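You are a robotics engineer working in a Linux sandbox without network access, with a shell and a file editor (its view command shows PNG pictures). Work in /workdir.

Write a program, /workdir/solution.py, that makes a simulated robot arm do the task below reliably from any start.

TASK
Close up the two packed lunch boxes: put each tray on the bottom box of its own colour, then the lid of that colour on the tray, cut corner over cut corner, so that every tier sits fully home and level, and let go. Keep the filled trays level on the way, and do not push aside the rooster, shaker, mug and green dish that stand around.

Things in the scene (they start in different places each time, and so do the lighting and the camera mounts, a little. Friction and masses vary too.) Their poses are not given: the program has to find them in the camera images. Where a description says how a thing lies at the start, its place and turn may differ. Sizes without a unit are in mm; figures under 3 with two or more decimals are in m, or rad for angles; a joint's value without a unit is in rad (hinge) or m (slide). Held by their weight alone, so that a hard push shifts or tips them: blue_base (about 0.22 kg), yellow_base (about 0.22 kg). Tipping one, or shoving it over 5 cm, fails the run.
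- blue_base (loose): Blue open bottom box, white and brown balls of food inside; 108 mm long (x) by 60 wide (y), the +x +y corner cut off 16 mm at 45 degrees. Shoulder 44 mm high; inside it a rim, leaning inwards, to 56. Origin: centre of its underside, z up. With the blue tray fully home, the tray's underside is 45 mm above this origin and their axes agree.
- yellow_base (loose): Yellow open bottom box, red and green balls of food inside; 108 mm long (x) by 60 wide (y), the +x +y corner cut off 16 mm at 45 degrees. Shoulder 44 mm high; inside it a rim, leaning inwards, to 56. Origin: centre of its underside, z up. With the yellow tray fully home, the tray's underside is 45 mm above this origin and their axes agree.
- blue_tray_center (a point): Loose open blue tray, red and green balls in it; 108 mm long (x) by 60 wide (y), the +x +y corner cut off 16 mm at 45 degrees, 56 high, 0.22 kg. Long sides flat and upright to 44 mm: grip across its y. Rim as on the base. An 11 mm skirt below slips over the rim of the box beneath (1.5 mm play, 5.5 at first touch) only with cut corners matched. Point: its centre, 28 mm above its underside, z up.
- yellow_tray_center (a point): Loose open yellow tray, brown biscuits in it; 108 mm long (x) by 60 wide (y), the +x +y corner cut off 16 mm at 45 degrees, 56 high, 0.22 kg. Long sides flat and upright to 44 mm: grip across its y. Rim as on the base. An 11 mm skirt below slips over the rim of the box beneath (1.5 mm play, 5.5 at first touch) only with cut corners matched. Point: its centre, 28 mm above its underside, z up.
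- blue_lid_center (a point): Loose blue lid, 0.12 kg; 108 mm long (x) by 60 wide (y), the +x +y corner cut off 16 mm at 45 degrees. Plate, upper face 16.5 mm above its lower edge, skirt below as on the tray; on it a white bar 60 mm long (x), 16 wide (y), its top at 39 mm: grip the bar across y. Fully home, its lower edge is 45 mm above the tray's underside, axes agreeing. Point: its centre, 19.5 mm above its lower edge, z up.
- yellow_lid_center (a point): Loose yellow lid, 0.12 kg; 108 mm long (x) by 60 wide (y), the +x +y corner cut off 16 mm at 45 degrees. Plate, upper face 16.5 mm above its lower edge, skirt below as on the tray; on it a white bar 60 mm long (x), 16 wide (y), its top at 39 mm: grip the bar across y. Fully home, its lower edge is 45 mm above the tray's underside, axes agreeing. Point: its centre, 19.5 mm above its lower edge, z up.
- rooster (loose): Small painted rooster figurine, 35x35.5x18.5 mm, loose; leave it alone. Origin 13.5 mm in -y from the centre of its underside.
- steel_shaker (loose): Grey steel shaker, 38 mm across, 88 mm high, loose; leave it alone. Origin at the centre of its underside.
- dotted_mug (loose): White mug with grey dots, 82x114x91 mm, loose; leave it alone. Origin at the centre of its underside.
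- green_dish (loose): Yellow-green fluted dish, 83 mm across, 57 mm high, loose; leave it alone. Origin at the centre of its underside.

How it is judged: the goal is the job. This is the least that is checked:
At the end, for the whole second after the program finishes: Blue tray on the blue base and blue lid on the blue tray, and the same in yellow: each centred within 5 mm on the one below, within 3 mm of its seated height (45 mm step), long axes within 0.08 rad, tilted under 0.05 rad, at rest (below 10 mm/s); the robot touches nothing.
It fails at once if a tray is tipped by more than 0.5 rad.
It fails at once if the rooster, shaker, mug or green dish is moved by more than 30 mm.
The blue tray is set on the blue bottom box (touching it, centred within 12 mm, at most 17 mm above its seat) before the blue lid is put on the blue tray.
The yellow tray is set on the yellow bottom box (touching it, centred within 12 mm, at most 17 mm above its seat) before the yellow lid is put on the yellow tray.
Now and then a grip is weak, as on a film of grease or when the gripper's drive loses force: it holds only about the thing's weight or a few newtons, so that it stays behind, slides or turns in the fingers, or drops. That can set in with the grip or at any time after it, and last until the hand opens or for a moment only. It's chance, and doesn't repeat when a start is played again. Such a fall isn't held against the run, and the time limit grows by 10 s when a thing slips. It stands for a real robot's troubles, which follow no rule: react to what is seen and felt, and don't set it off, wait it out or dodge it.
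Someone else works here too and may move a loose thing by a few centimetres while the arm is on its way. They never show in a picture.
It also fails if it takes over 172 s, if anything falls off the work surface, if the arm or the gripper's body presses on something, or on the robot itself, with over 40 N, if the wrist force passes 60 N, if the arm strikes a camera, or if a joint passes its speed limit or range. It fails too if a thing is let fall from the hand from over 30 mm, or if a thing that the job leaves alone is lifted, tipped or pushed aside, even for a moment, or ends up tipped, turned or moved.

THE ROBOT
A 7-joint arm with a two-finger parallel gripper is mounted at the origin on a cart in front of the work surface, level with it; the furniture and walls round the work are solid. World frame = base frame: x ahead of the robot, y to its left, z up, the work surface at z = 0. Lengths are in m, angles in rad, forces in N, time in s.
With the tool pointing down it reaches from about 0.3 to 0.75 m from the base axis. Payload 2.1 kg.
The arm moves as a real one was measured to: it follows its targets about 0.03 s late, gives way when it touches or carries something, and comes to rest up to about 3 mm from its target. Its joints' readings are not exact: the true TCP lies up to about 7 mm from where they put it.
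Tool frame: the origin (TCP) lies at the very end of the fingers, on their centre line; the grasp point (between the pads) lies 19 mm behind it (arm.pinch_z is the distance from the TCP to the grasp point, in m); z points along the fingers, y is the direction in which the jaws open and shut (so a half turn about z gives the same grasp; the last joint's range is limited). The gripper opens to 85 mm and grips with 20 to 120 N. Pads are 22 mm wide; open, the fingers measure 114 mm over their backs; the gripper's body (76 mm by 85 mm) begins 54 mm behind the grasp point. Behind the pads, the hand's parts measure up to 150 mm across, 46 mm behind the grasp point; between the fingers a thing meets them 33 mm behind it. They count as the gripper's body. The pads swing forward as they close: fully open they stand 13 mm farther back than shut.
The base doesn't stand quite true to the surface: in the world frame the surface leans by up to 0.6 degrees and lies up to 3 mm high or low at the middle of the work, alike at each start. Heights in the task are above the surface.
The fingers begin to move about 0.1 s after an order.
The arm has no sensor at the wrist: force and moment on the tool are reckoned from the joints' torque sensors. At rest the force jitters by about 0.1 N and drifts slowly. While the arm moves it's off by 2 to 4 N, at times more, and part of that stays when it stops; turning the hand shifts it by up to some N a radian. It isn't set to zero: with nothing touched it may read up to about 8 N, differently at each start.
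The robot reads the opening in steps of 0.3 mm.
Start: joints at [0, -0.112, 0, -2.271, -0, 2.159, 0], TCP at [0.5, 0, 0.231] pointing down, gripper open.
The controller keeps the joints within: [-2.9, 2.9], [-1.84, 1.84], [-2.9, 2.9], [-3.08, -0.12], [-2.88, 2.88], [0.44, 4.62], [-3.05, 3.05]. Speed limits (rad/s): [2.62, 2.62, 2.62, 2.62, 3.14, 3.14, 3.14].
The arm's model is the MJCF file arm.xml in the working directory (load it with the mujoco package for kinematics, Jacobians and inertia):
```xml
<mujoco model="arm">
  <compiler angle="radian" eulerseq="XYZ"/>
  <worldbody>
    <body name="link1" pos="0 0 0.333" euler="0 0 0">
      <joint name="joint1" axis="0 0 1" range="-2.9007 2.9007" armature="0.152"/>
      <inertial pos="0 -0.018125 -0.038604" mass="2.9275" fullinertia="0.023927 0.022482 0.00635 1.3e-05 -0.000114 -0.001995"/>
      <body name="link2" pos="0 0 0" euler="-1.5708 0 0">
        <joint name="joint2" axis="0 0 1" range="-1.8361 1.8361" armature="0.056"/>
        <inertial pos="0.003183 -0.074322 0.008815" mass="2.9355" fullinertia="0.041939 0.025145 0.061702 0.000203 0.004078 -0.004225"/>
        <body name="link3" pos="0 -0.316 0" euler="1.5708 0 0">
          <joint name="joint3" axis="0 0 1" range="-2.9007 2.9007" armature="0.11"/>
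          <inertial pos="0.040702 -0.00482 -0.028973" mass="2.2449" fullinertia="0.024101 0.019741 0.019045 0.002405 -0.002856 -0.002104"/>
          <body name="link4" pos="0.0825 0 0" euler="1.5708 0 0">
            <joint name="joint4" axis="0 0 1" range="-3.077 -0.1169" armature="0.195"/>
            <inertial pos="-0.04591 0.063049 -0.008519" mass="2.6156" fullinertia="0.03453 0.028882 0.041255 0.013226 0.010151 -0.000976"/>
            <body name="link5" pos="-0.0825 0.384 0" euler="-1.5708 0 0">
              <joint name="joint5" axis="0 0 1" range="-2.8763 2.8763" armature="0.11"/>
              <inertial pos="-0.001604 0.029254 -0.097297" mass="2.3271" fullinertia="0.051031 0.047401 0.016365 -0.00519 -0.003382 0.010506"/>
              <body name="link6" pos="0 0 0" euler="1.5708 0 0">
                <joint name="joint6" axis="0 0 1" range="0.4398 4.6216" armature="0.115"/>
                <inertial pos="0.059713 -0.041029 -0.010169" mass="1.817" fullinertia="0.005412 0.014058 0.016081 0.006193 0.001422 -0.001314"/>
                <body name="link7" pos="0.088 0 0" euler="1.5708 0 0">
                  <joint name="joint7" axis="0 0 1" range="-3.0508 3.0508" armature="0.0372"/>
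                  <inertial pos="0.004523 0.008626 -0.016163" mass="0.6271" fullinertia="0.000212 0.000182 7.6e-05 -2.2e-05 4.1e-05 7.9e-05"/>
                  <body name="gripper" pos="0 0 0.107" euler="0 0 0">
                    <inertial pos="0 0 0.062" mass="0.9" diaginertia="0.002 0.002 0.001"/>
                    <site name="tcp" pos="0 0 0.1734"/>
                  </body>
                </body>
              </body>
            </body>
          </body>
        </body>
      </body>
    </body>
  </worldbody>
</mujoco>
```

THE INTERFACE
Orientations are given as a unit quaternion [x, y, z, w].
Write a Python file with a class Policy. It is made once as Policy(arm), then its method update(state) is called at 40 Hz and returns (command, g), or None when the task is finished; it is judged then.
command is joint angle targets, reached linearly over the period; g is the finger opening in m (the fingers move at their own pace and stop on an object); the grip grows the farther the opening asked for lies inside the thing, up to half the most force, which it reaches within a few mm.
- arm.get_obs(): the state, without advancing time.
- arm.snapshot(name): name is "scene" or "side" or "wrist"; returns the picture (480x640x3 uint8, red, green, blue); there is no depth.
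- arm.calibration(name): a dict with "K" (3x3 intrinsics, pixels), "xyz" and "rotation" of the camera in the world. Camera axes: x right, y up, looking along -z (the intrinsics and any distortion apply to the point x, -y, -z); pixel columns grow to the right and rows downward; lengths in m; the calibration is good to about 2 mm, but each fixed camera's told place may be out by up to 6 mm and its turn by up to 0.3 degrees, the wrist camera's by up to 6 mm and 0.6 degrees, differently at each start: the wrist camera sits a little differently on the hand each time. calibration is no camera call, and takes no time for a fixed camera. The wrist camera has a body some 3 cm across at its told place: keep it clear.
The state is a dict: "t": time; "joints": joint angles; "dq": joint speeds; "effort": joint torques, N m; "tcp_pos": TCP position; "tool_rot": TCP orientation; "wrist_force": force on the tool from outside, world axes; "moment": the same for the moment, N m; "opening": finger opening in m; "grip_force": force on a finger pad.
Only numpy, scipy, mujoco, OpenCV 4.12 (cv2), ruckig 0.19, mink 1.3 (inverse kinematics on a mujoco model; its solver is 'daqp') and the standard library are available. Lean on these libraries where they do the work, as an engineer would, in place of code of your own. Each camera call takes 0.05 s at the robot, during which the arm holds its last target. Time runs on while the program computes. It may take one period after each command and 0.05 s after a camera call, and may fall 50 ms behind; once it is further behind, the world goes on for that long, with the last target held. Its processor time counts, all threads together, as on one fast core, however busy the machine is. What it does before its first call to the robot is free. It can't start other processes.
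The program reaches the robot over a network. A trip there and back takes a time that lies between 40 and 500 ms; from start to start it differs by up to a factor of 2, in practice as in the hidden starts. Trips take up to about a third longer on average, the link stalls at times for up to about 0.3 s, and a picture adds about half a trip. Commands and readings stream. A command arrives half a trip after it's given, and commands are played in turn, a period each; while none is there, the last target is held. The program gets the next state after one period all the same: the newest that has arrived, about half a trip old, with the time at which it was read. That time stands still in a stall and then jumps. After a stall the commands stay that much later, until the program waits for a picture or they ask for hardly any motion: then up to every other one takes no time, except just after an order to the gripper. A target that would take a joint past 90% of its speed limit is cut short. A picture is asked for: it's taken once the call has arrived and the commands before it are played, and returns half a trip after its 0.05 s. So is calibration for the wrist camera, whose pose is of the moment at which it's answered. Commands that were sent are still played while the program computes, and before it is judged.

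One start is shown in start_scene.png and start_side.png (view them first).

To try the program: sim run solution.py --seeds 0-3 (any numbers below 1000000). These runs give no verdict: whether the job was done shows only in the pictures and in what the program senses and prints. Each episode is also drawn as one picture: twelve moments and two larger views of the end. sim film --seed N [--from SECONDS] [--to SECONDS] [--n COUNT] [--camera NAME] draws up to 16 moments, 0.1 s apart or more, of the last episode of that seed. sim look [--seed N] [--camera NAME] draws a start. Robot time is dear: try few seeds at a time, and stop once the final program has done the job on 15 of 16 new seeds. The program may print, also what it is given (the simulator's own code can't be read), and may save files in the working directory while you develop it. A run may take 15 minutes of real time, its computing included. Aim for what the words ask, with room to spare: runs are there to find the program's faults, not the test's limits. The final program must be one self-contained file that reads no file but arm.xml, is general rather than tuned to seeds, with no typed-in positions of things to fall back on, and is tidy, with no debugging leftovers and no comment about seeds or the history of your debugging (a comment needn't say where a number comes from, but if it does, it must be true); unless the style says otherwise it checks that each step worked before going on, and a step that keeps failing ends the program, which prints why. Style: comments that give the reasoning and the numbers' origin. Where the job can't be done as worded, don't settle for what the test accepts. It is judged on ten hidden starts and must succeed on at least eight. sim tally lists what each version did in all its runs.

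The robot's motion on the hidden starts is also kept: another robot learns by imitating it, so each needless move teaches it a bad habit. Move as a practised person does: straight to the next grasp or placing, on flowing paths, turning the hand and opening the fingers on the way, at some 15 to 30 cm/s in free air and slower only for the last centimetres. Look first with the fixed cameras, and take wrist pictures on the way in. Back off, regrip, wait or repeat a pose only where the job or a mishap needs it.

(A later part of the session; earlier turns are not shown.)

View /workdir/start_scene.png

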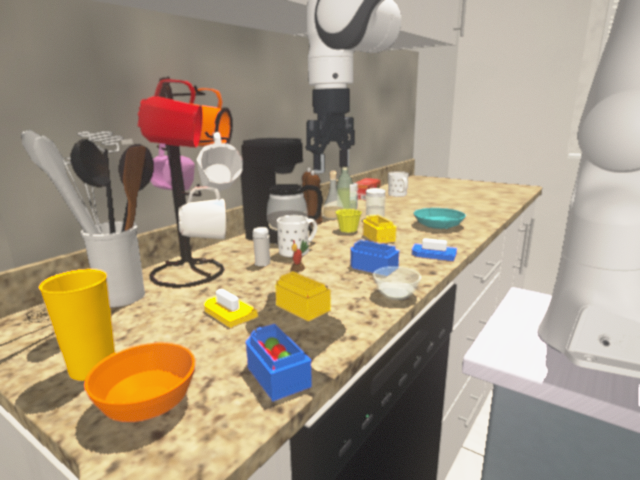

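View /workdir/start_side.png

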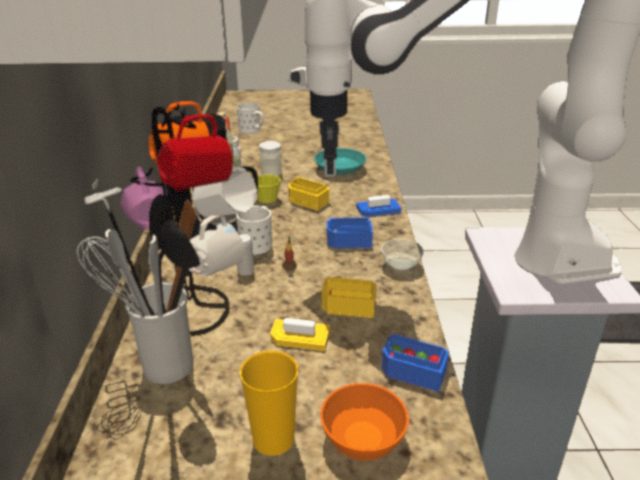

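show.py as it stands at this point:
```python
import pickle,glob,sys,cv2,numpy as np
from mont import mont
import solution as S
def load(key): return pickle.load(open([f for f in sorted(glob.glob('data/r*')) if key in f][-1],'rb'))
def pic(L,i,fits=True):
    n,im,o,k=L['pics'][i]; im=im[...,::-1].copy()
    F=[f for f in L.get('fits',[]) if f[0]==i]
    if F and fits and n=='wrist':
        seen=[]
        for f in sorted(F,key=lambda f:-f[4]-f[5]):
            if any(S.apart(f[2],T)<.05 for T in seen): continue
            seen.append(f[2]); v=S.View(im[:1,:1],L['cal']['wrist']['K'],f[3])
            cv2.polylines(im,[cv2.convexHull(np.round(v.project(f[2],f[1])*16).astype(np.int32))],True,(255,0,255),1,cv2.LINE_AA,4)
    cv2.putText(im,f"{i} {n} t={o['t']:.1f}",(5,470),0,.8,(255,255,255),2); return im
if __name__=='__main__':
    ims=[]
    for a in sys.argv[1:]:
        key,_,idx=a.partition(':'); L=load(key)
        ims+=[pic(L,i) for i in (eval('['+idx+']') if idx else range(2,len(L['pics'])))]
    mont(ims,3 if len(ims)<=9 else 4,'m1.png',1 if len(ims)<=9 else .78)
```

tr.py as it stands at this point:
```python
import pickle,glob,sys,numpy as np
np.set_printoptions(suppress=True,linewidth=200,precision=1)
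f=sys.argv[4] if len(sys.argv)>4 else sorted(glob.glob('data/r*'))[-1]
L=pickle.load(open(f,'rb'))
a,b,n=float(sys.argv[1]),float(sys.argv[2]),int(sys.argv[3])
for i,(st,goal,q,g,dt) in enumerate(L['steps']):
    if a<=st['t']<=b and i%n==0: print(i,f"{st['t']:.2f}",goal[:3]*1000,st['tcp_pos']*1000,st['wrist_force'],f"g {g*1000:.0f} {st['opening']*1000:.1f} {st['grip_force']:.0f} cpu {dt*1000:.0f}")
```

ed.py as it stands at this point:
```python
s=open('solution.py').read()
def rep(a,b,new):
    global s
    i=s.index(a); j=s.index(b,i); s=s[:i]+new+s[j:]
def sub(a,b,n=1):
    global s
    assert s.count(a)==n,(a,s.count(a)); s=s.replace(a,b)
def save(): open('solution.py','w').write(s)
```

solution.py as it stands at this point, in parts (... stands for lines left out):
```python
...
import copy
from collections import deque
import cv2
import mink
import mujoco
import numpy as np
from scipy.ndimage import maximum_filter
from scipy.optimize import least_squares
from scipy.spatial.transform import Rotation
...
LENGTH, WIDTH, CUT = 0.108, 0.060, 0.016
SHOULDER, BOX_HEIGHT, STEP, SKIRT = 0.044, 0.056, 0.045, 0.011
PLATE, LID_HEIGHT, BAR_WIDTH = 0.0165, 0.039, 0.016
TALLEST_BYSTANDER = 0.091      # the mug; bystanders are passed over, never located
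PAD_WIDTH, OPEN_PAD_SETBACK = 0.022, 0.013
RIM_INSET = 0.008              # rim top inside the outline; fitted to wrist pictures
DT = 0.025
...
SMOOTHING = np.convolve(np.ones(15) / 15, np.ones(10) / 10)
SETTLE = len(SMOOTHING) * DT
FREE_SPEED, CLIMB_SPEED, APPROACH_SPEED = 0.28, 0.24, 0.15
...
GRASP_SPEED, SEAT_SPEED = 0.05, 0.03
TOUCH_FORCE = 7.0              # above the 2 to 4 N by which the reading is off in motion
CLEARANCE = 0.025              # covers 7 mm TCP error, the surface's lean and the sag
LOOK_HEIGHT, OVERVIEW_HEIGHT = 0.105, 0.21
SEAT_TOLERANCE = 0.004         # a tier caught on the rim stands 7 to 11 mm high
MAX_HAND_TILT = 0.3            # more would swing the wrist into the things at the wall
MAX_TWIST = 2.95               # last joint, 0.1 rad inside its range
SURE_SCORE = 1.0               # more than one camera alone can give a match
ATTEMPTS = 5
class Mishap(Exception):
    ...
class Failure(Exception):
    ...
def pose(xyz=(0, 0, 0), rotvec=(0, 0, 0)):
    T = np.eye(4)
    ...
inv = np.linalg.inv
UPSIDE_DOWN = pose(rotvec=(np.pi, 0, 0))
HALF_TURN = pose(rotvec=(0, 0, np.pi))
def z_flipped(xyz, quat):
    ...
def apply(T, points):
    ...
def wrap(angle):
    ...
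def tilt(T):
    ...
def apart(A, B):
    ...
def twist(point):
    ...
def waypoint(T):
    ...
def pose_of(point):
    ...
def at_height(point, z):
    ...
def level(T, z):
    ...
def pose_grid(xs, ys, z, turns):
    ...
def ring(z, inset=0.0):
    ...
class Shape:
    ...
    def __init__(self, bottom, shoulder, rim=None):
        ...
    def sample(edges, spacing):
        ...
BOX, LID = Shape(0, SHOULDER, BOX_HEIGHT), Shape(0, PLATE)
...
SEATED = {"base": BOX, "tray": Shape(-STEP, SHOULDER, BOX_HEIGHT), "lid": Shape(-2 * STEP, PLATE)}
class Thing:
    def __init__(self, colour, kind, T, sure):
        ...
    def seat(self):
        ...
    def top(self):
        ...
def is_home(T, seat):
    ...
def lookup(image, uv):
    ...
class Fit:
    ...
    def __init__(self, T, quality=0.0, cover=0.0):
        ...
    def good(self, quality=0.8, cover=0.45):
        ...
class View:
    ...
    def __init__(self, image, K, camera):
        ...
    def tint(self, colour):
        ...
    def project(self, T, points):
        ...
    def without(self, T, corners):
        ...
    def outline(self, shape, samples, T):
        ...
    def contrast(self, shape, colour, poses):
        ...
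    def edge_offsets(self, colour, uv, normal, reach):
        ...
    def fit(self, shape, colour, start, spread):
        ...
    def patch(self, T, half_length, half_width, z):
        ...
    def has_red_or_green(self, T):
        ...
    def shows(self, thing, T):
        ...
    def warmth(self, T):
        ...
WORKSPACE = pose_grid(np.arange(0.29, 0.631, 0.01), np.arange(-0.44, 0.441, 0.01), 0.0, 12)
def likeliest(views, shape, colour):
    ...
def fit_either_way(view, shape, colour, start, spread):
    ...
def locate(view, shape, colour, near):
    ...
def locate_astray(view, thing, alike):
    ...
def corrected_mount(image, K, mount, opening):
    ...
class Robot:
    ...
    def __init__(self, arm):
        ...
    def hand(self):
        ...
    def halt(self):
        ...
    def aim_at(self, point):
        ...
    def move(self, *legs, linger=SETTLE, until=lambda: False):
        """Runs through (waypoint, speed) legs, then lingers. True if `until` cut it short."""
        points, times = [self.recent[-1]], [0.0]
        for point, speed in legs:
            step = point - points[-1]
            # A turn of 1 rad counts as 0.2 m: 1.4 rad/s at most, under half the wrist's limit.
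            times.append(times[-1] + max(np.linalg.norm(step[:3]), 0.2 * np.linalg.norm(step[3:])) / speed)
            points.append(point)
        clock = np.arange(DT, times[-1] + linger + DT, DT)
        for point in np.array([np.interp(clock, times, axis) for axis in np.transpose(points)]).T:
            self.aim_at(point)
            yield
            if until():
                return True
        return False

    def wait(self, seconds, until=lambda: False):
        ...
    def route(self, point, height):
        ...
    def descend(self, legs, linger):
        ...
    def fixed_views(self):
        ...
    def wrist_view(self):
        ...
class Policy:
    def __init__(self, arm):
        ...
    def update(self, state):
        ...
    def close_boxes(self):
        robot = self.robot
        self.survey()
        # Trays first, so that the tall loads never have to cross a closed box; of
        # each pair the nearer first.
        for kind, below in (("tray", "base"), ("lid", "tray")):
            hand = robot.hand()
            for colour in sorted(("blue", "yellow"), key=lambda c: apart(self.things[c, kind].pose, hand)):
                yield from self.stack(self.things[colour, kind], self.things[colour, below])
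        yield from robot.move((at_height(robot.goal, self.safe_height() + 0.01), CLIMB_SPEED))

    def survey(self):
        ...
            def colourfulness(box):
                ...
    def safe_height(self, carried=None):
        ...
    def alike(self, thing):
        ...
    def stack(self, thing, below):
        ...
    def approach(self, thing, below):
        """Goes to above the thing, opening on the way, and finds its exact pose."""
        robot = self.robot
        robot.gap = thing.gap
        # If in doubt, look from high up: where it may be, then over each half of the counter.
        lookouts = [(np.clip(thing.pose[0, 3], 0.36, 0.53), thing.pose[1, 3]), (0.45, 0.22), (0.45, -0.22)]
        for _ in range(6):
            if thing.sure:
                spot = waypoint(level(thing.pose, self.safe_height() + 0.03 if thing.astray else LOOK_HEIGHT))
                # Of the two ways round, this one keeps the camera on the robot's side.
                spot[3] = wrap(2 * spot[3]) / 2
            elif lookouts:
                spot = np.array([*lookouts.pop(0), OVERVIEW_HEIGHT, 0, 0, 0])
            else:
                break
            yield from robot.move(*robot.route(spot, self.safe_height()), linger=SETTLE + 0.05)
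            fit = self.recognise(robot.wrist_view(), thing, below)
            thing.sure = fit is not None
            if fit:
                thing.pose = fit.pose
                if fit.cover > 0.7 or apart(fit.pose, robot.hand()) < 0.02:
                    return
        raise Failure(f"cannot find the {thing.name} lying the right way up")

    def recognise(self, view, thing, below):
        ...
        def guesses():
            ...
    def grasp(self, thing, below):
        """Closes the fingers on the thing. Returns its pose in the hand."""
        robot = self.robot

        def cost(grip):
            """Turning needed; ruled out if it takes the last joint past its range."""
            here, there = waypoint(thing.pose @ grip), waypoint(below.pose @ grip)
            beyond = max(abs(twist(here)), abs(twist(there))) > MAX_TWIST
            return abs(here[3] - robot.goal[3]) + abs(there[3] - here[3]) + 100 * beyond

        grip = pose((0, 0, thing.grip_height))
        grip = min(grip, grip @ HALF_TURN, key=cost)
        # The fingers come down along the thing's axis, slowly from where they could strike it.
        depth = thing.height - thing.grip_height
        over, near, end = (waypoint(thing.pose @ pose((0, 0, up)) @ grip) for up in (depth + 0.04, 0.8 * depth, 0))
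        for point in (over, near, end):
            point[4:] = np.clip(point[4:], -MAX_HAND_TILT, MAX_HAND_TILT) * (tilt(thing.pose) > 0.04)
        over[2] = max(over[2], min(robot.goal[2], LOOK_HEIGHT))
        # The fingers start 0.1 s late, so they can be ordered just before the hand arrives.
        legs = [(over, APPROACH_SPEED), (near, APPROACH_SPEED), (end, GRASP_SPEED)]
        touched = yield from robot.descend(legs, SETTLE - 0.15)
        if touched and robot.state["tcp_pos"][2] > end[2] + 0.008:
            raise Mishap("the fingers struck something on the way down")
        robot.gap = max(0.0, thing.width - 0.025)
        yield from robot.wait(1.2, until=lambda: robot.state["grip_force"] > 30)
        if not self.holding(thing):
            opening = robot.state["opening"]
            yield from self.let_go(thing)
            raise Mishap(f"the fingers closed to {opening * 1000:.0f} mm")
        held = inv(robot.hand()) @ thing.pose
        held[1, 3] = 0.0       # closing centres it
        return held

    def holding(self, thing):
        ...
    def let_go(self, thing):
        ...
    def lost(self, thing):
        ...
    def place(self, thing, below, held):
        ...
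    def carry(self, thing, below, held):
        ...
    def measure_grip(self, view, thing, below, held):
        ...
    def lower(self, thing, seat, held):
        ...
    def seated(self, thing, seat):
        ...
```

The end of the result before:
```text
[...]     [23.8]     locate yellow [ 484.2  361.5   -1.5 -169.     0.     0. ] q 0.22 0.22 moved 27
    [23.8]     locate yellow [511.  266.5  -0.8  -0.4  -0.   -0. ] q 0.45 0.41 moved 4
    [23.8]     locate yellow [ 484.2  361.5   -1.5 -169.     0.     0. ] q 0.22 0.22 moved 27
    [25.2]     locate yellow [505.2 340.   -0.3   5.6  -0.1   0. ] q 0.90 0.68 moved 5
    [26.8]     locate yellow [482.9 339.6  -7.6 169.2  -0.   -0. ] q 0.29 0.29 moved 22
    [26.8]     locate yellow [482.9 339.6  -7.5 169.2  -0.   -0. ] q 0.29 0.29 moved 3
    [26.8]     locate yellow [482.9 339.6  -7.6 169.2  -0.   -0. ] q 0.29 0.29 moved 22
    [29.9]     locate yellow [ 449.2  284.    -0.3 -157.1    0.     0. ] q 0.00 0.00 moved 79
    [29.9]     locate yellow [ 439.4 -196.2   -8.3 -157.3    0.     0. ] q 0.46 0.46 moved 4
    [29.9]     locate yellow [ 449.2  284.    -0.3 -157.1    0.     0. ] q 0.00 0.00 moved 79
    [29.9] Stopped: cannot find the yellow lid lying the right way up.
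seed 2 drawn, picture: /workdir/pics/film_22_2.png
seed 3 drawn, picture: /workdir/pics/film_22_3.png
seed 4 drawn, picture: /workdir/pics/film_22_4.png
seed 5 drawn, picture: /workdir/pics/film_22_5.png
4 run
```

```bash
cd /workdir; rm m1.png; python show.py 8019:9,10,12 3733:9,12 4109:9,12,6 1674:9; sed -n '/^class Thing/,/^def is_home/p' solution.py;  python tr.py 31.5 34.5 3 data/r1799216477243733733.pkl
```

View /workdir/m1.png

```text
class Thing:
    def __init__(self, colour, kind, T, sure):
        self.colour, self.kind, self.pose, self.sure = colour, kind, T, sure
        self.name = f"{colour} {kind}"
        self.colourful = self.name in ("blue tray", "yellow base")    # holds red and green balls
        self.astray = False    # set once a mishap may have left it tilted or on top of something
        if kind == "lid":
            # Finger tips 4.5 mm above the plate leave 18 mm of the bar between the pads.
            self.shape, self.height, self.width = LID, LID_HEIGHT, BAR_WIDTH
            self.grip_height, self.gap = PLATE + 0.0045, 0.050
        else:
            # A deep grip, with the rim still 8 mm short of the palm; 9 mm spare each side.
            self.shape, self.height, self.width = BOX, BOX_HEIGHT, WIDTH
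            self.grip_height, self.gap = 0.012, 0.078

    def seat(self):
        return self.pose @ pose((0, 0, STEP))

    def top(self):
        return self.pose[2, 3] + self.height + LENGTH / 2 * np.sin(tilt(self.pose))


def is_home(T, seat):
1011 31.53 [ 412.3 -228.8  166.6] [ 437.  -223.6  192.9] [ 1.5  0.9 -2.2] g 50 58.8 72 cpu 0
1014 31.61 [ 405.1 -230.5  158.2] [ 430.2 -225.2  184.9] [ 1.  -0.4 -1.8] g 50 58.8 72 cpu 0
1017 31.68 [ 397.8 -232.3  149.8] [ 423.4 -226.6  177.6] [ 1.1 -0.3 -2.3] g 50 58.8 72 cpu 0
1020 31.77 [ 390.5 -234.   141.4] [ 414.2 -228.7  167.3] [ 1.4 -1.1 -1.8] g 50 58.8 72 cpu 0
1023 31.82 [ 383.2 -235.7  133. ] [ 408.4 -229.9  160.7] [ 0.5 -0.7 -1.9] g 50 58.8 72 cpu 0
1026 31.90 [ 376.4 -237.3  124.4] [ 401.2 -231.5  152.4] [ 2.   0.6 -2.9] g 50 58.8 72 cpu 0
1029 31.98 [ 370.3 -238.7  115.6] [ 392.9 -233.3  143.4] [ 2.9  1.1 -2.4] g 50 58.8 72 cpu 0
1032 32.04 [ 365.4 -239.9  106.2] [ 387.  -234.5  137.3] [ 1.6  0.7 -2.2] g 50 58.8 72 cpu 0
1035 32.12 [ 362.  -240.7   96.3] [ 378.6 -236.1  128.5] [ 1.3 -0.8 -2.2] g 50 58.8 72 cpu 1
1038 32.21 [ 360.  -241.1   85.8] [ 370.9 -237.7  119.2] [ 0.7  0.6 -2.5] g 50 58.8 72 cpu 0
1041 32.26 [ 359.1 -241.3   74.9] [ 367.  -238.6  113.2] [ 0.4 -0.1 -2.9] g 50 58.8 72 cpu 0
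1044 32.33 [ 358.9 -241.4   64. ] [ 362.7 -239.5  104.8] [-0.2 -0.9 -2.8] g 50 58.8 72 cpu 0
1047 32.42 [ 358.9 -241.4   53.6] [ 358.8 -240.3   92.6] [ 0.1 -0.3 -1. ] g 50 58.8 72 cpu 0
1050 32.48 [ 358.9 -241.4   44.4] [ 357.5 -240.4   84.4] [-0.1 -0.7 -1.7] g 50 58.8 72 cpu 0
1053 32.55 [ 358.9 -241.4   36.6] [ 356.9 -240.5   73.4] [-0.1 -0.9 -2.5] g 50 58.8 72 cpu 1
1056 32.66 [ 358.9 -241.4   30.4] [ 357.  -240.5   57.3] [ 0.5 -0.6 -2. ] g 50 58.8 72 cpu 0
1059 32.73 [ 358.9 -241.4   25.9] [ 357.  -240.6   46.8] [ 0.7  0.2 -1.7] g 50 58.8 72 cpu 0
1062 32.81 [ 358.9 -241.4   25.5] [ 358.5 -241.6   42.8] [-0.6  0.5  1.1] g 50 58.8 72 cpu 0
1065 32.86 [ 358.9 -241.4   28.3] [ 359.2 -242.1   41.6] [-16.   11.9  85.1] g 50 59.1 84 cpu 0
1068 32.95 [ 358.9 -241.4   34.3] [ 359.7 -242.4   41.6] [-6.5  5.3 42.6] g 50 59.1 78 cpu 0
1071 33.02 [ 358.9 -241.4   44.1] [ 359.6 -242.4   41.5] [-8.7  7.  50. ] g 50 59.1 78 cpu 0
1074 33.10 [ 358.9 -241.4   57.5] [ 359.7 -242.4   41.6] [-8.5  6.8 46.7] g 50 59.1 78 cpu 0
1077 33.18 [ 358.9 -241.4   73.1] [ 359.8 -242.4   41.8] [-3.5  3.5 28.7] g 50 59.1 76 cpu 0
1080 33.26 [ 358.9 -241.4   87.7] [ 359.8 -242.5   42.3] [ 2.  -0.9  3.5] g 50 59.1 73 cpu 1
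1083 33.33 [ 358.9 -241.4   99.1] [ 359.1 -242.    44.5] [ 1.8 -0.3 -5.5] g 50 58.8 72 cpu 0
1086 33.41 [ 358.9 -241.4  105.8] [ 359.3 -242.1   55.8] [ 0.9 -1.7 -6. ] g 50 58.8 72 cpu 2
1089 33.48 [ 358.9 -241.4  108.4] [ 360.5 -242.9   76.4] [ 0.5  0.1 -3.7] g 50 58.8 72 cpu 0
1092 33.55 [ 358.9 -241.4  108.1] [ 360.1 -242.7   94.7] [ 1.8 -0.9 -0.3] g 50 58.8 72 cpu 0
1095 33.61 [ 358.9 -241.4  106.7] [ 359.  -241.9  105.4] [0.7 0.3 0.6] g 50 58.8 72 cpu 1
1098 33.69 [ 358.9 -241.4  105.4] [ 357.9 -241.1  110.2] [ 0.1  1.  -1.6] g 50 58.8 72 cpu 0
1101 33.78 [ 358.9 -241.4  105. ] [ 357.1 -240.6  107.8] [ 0.7  0.5 -3.6] g 50 58.8 72 cpu 0
1104 33.85 [ 358.9 -241.4  105. ] [ 357.2 -240.7  105.9] [ 0.7  0.6 -3.3] g 50 58.8 72 cpu 0
1107 34.31 [ 358.9 -241.4  105.4] [ 357.8 -241.1  103.6] [ 0.9  0.6 -3. ] g 50 58.8 72 cpu 0
1110 34.42 [ 358.9 -241.4  107.3] [ 357.8 -241.1  103.6] [ 1.1  0.8 -3. ] g 50 58.8 72 cpu 0
1113 34.49 [ 358.9 -241.4  111.9] [ 357.8 -241.1  103.6] [ 0.8  0.5 -3. ] g 50 58.8 72 cpu 0
```

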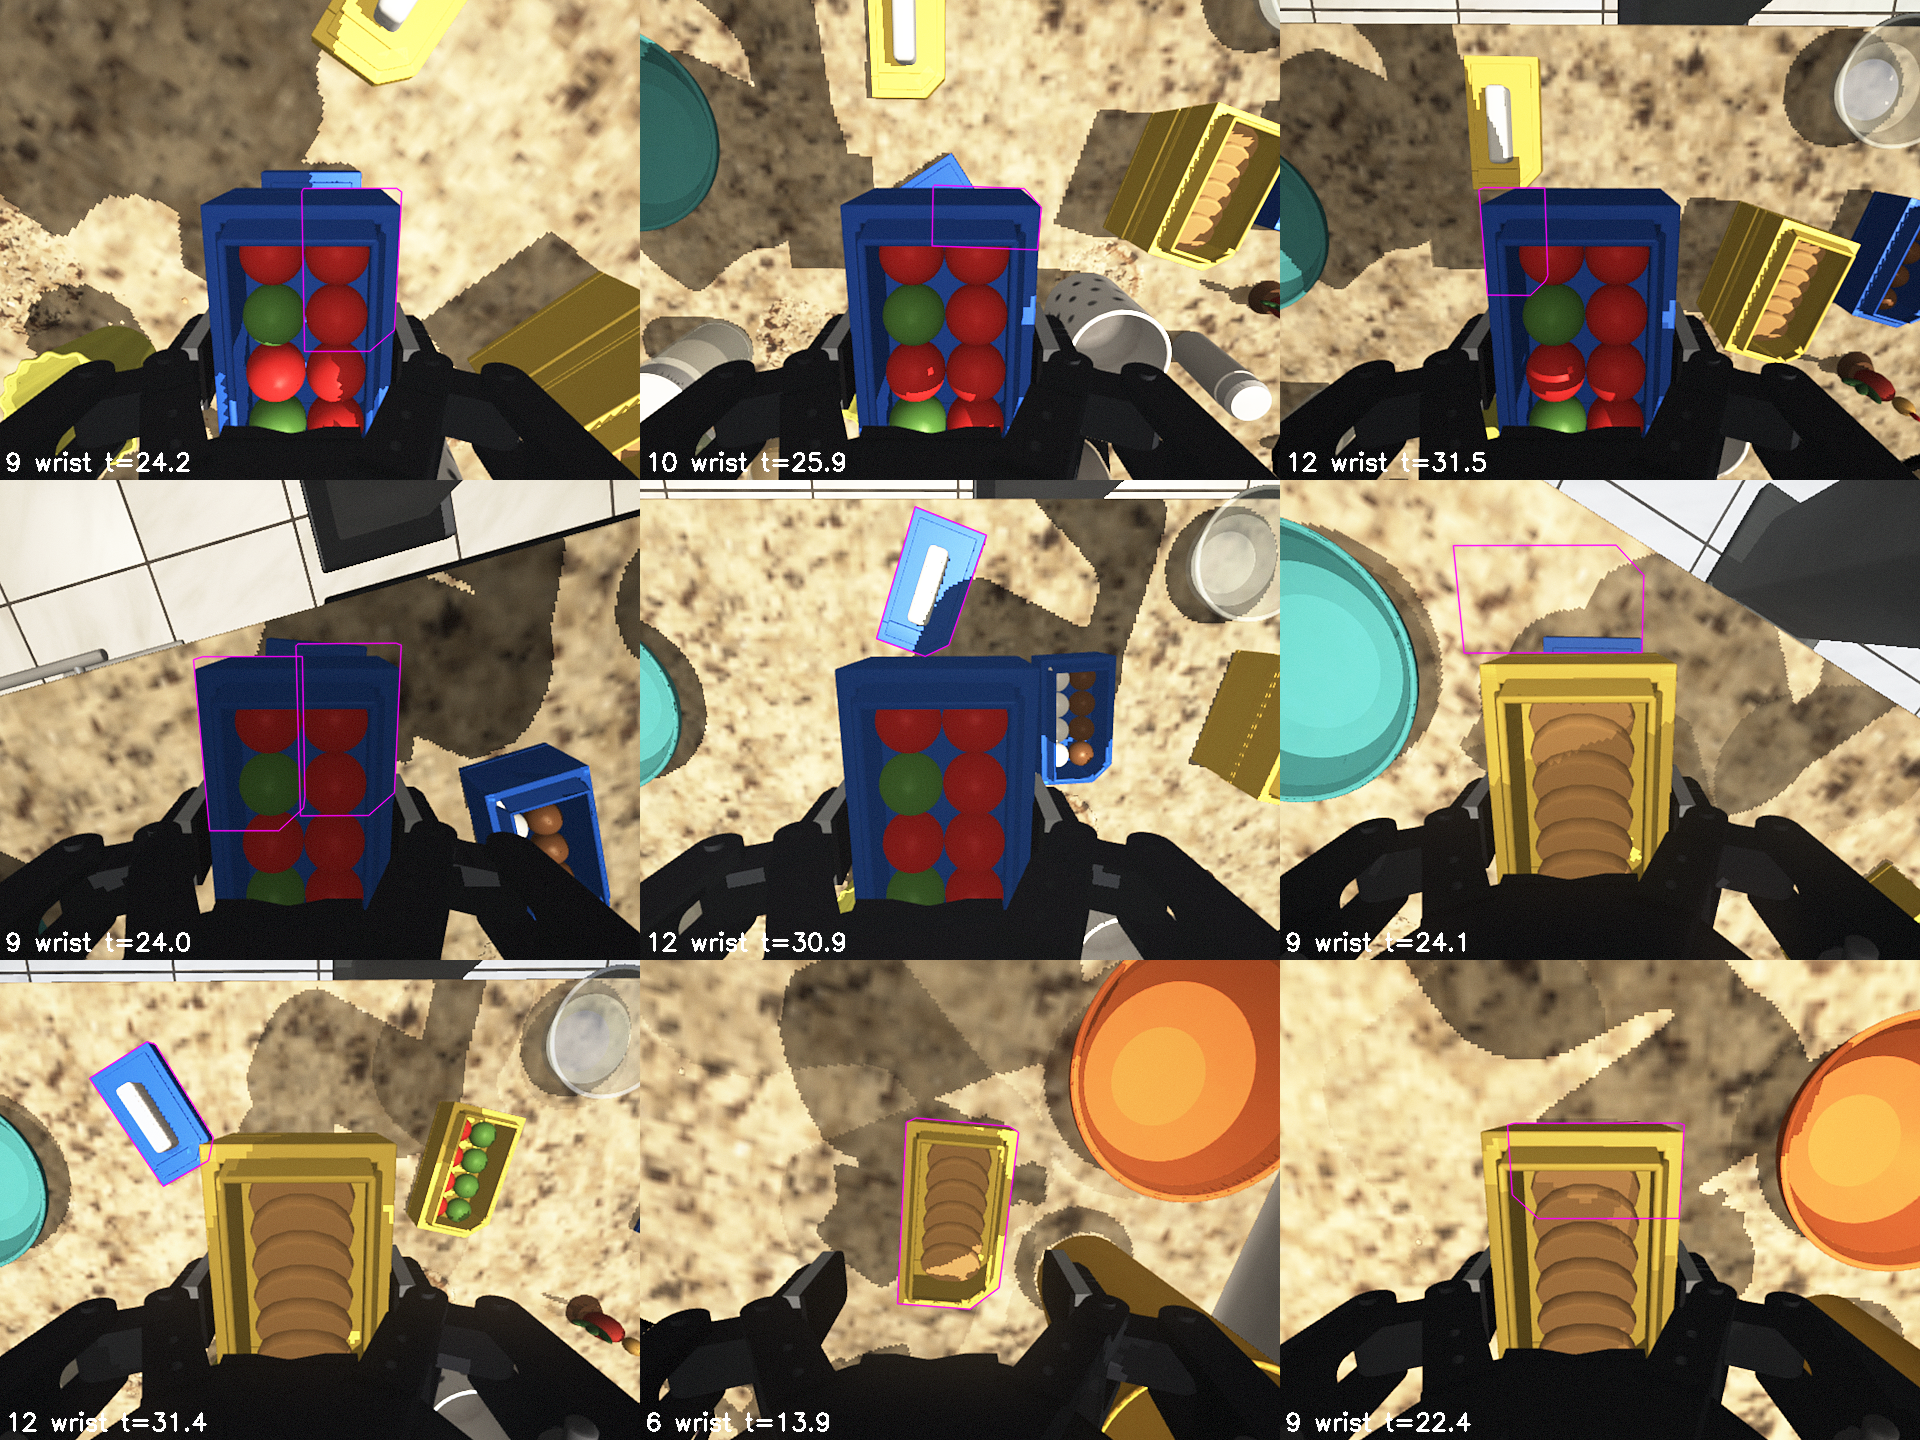

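```bash
cd /workdir; python - <<'E'
from ed import *
sub("""        robot = self.robot
        robot.gap = thing.gap
        # If in doubt""","""        robot = self.robot
        # If in doubt""")
sub("""            yield from robot.move(*robot.route(spot, self.safe_height()), linger=SETTLE + 0.05)
            fit =""","""            yield from robot.move(*robot.route(spot, self.safe_height()), linger=0)
            # Only in the last half second: any sooner, narrowing could pick up the last tray again.
            robot.gap = thing.gap
            yield from robot.wait(SETTLE + 0.05)
            fit =""")
sub("opening on the way","setting the fingers on the way")
sub("(depth + 0.04, 0.8 * depth, 0)","(depth + 0.04, depth, 0)")
sub("""        clock = np.arange(DT, times[-1] + linger + DT, DT)
""","""        clock = DT * np.arange(1, (times[-1] + linger) / DT + 1)
""")
save()
E
cat solution.py wrap.py > dev.py; sim run dev.py --seeds 2-3
```

```text
seed 2: ran (43.23 s, 1.27 s of it while the program computed)
  peaks (forces smoothed over 0.04 s; joint_speed as a share of its limit): {'wrist_N': 12.19, 'joint_speed': 0.48}; upsets: ['blue_tray was moved 19 mm at 4.7 s']
  printed:
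    data/r1799216659990375358.pkl
    [0.8]     corrected_mount [-0.0065 -0.0001 -0.0004]
    [4.1]     locate yellow [392.5 253.6  -0.6 -34.2  -0.    0.2] q 1.00 1.00 moved 7
    [8.8]     measure_grip [  1.    0.  -12.7  -0.3  -0.8   0.4] was [  0.3   0.  -12.1  -0.   -0.1   0.3] q 0.99 0.46
    [8.8]     locate yellow [492.7 -76.   -0.1 -31.6  -0.3  -0. ] q 0.99 0.99 moved 0
    [10.9]     descend True meas-end [-0.2  0.2  5.3] [-1.9  0.5  7.3]
    [11.7]     seated True [ 0.  -0.6  1.7  0.  -1.8 -1.6] q 0.99 0.65
    [14.4]     locate blue [578.3 292.9   1.8   5.4  -0.4  -0. ] q 1.00 1.00 moved 25
    [18.7]     measure_grip [  0.9  -0.1 -12.   -0.2  -1.    0.1] was [  0.5   0.  -11.9   0.2  -0.4   0.2] q 1.00 0.47
    [18.7]     locate blue [482.3  49.8  -0.  -29.3  -0.5  -0.4] q 0.99 0.99 moved 0
    [20.8]     descend True meas-end [-0.7 -0.2  4.7] [-5.1 -1.7 13.7]
    [21.7]     seated True [ 0.  -0.8  0.5  0.  -2.3 -0.8] q 0.99 0.64
    [24.2]     locate blue [ 529.1 -261.1    0.6   57.6   -0.    -0.1] q 0.92 0.92 moved 1
    [28.5]     measure_grip [  0.3  -0.1 -20.8  -0.2  -0.9   0.2] was [  0.3   0.  -21.1  -0.1  -0.2   0.2] q 1.00 0.70
    [28.5]     locate blue [483.3  50.1  44.5 -29.6  -2.2  -1.1] q 0.97 0.97 moved 1
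    [30.3]     descend True meas-end [-0.8 -0.1  3.4] [-2.9  0.4  7.5]
    [31.4]     seated True [-0.6  0.8 -1.8  0.9 -0.  -1.9] q 1.00 0.63
    [33.9]     locate yellow [ 369.6 -300.8   -2.9   -1.7   -0.    -0.1] q 0.97 0.85 moved 31
    [38.3]     measure_grip [ -0.6   0.1 -20.5  -0.4  -0.7   0.3] was [ -0.5   0.  -22.2   0.    0.1   0.3] q 1.00 0.70
    [38.3]     locate yellow [492.5 -79.   45.1 -32.1  -1.5  -1.2] q 1.00 1.00 moved 3
    [40.3]     descend True meas-end [-0.3  0.7  3.3] [-1.9  1.3  8.7]
    [40.9]     seated True [-0.8  4.  -1.5  0.4 -0.6 -1.9] q 0.95 0.62
    [41.8] Both lunch boxes are closed.
seed 3: ran (44.55 s, 1.25 s of it while the program computed)
  peaks (forces smoothed over 0.04 s; joint_speed as a share of its limit): {'wrist_N': 11.84, 'joint_speed': 0.43}; upsets: ['blue_tray was moved 25 mm at 10.0 s']
  printed:
    data/r1799216660046253533.pkl
    [0.9]     corrected_mount [-0.0016  0.0005 -0.0045]
    [4.4]     locate yellow [ 496.7 -289.9    1.2  -70.    -1.3   -0.1] q 0.99 0.99 moved 11
    [9.0]     measure_grip [  0.9  -0.1 -12.3   0.2  -1.4  -0.1] was [  0.3   0.  -13.2   0.2  -1.2  -0.1] q 0.98 0.45
    [9.0]     locate yellow [469.4  51.8  -0.4 -23.3  -0.6   0.1] q 1.00 0.90 moved 0
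    [11.0]     descend True meas-end [-0.8 -0.6  4.3] [-3.3 -1.1  8.9]
    [11.7]     seated True [-0.1  0.1  0.   0.  -0.2  1.6] q 1.00 0.65
    [14.1]     locate blue [326.1 313.6  -1.6  -8.1  -0.5  -0.2] q 1.00 1.00 moved 27
    [19.5]     measure_grip [  1.1  -0.1 -13.1   0.2  -1.2  -0.3] was [  0.4   0.  -12.9   0.1  -0.7  -0.3] q 1.00 0.46
    [19.5]     locate blue [ 467.4 -117.5    0.1    5.4   -0.5   -0.9] q 1.00 1.00 moved 0
    [21.5]     descend True meas-end [-0.9  0.3  4.2] [-4.1  0.6 11.4]
    [22.2]     seated True [-0.2 -0.3 -0.6  0.  -0.2 -0.8] q 1.00 0.65
    [24.2]     locate blue [ 358.6 -241.3   -2.   -34.7   -0.3   -0.1] q 1.00 1.00 moved 2
    [28.1]     measure_grip [  0.7  -0.2 -21.9   0.1  -1.5   0. ] was [  0.7   0.  -21.3  -0.1  -0.3   0. ] q 1.00 0.66
    [28.1]     locate blue [ 466.9 -118.    43.9    6.1   -0.5   -1.4] q 0.98 0.98 moved 1
    [30.0]     descend True meas-end [-0.6  0.1  3.4] [-1.4  3.5  9.7]
    [30.7]     seated True [ 0.   1.9 -2.  -0.9 -0.1 -2.4] q 0.97 0.58
    [33.8]     locate yellow [549.6 343.3  -0.3  62.5  -0.2  -0. ] q 0.99 0.93 moved 3
    [38.1]     measure_grip [  0.7  -0.3 -21.3   0.1  -1.4   0.1] was [  0.4   0.  -21.4   0.2  -0.1   0.1] q 1.00 0.64
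    [38.1]     locate yellow [468.   53.5  45.  -23.6  -0.4   1.2] q 0.97 0.97 moved 2
    [40.6]     descend False meas-end [-0.3 -0.9  2. ] [-1.6 -0.7  6.9]
    [41.5]     seated True [ 0.3 -1.  -2.9 -0.1 -1.2 -0. ] q 0.97 0.61
    [42.2]     seated True [ 0.7 -2.6 -2.7 -0.5 -1.1  2. ] q 0.94 0.52
    [43.1] Both lunch boxes are closed.
seed 2 drawn, picture: /workdir/pics/film_24_2.png
seed 3 drawn, picture: /workdir/pics/film_24_3.png
2 run
```

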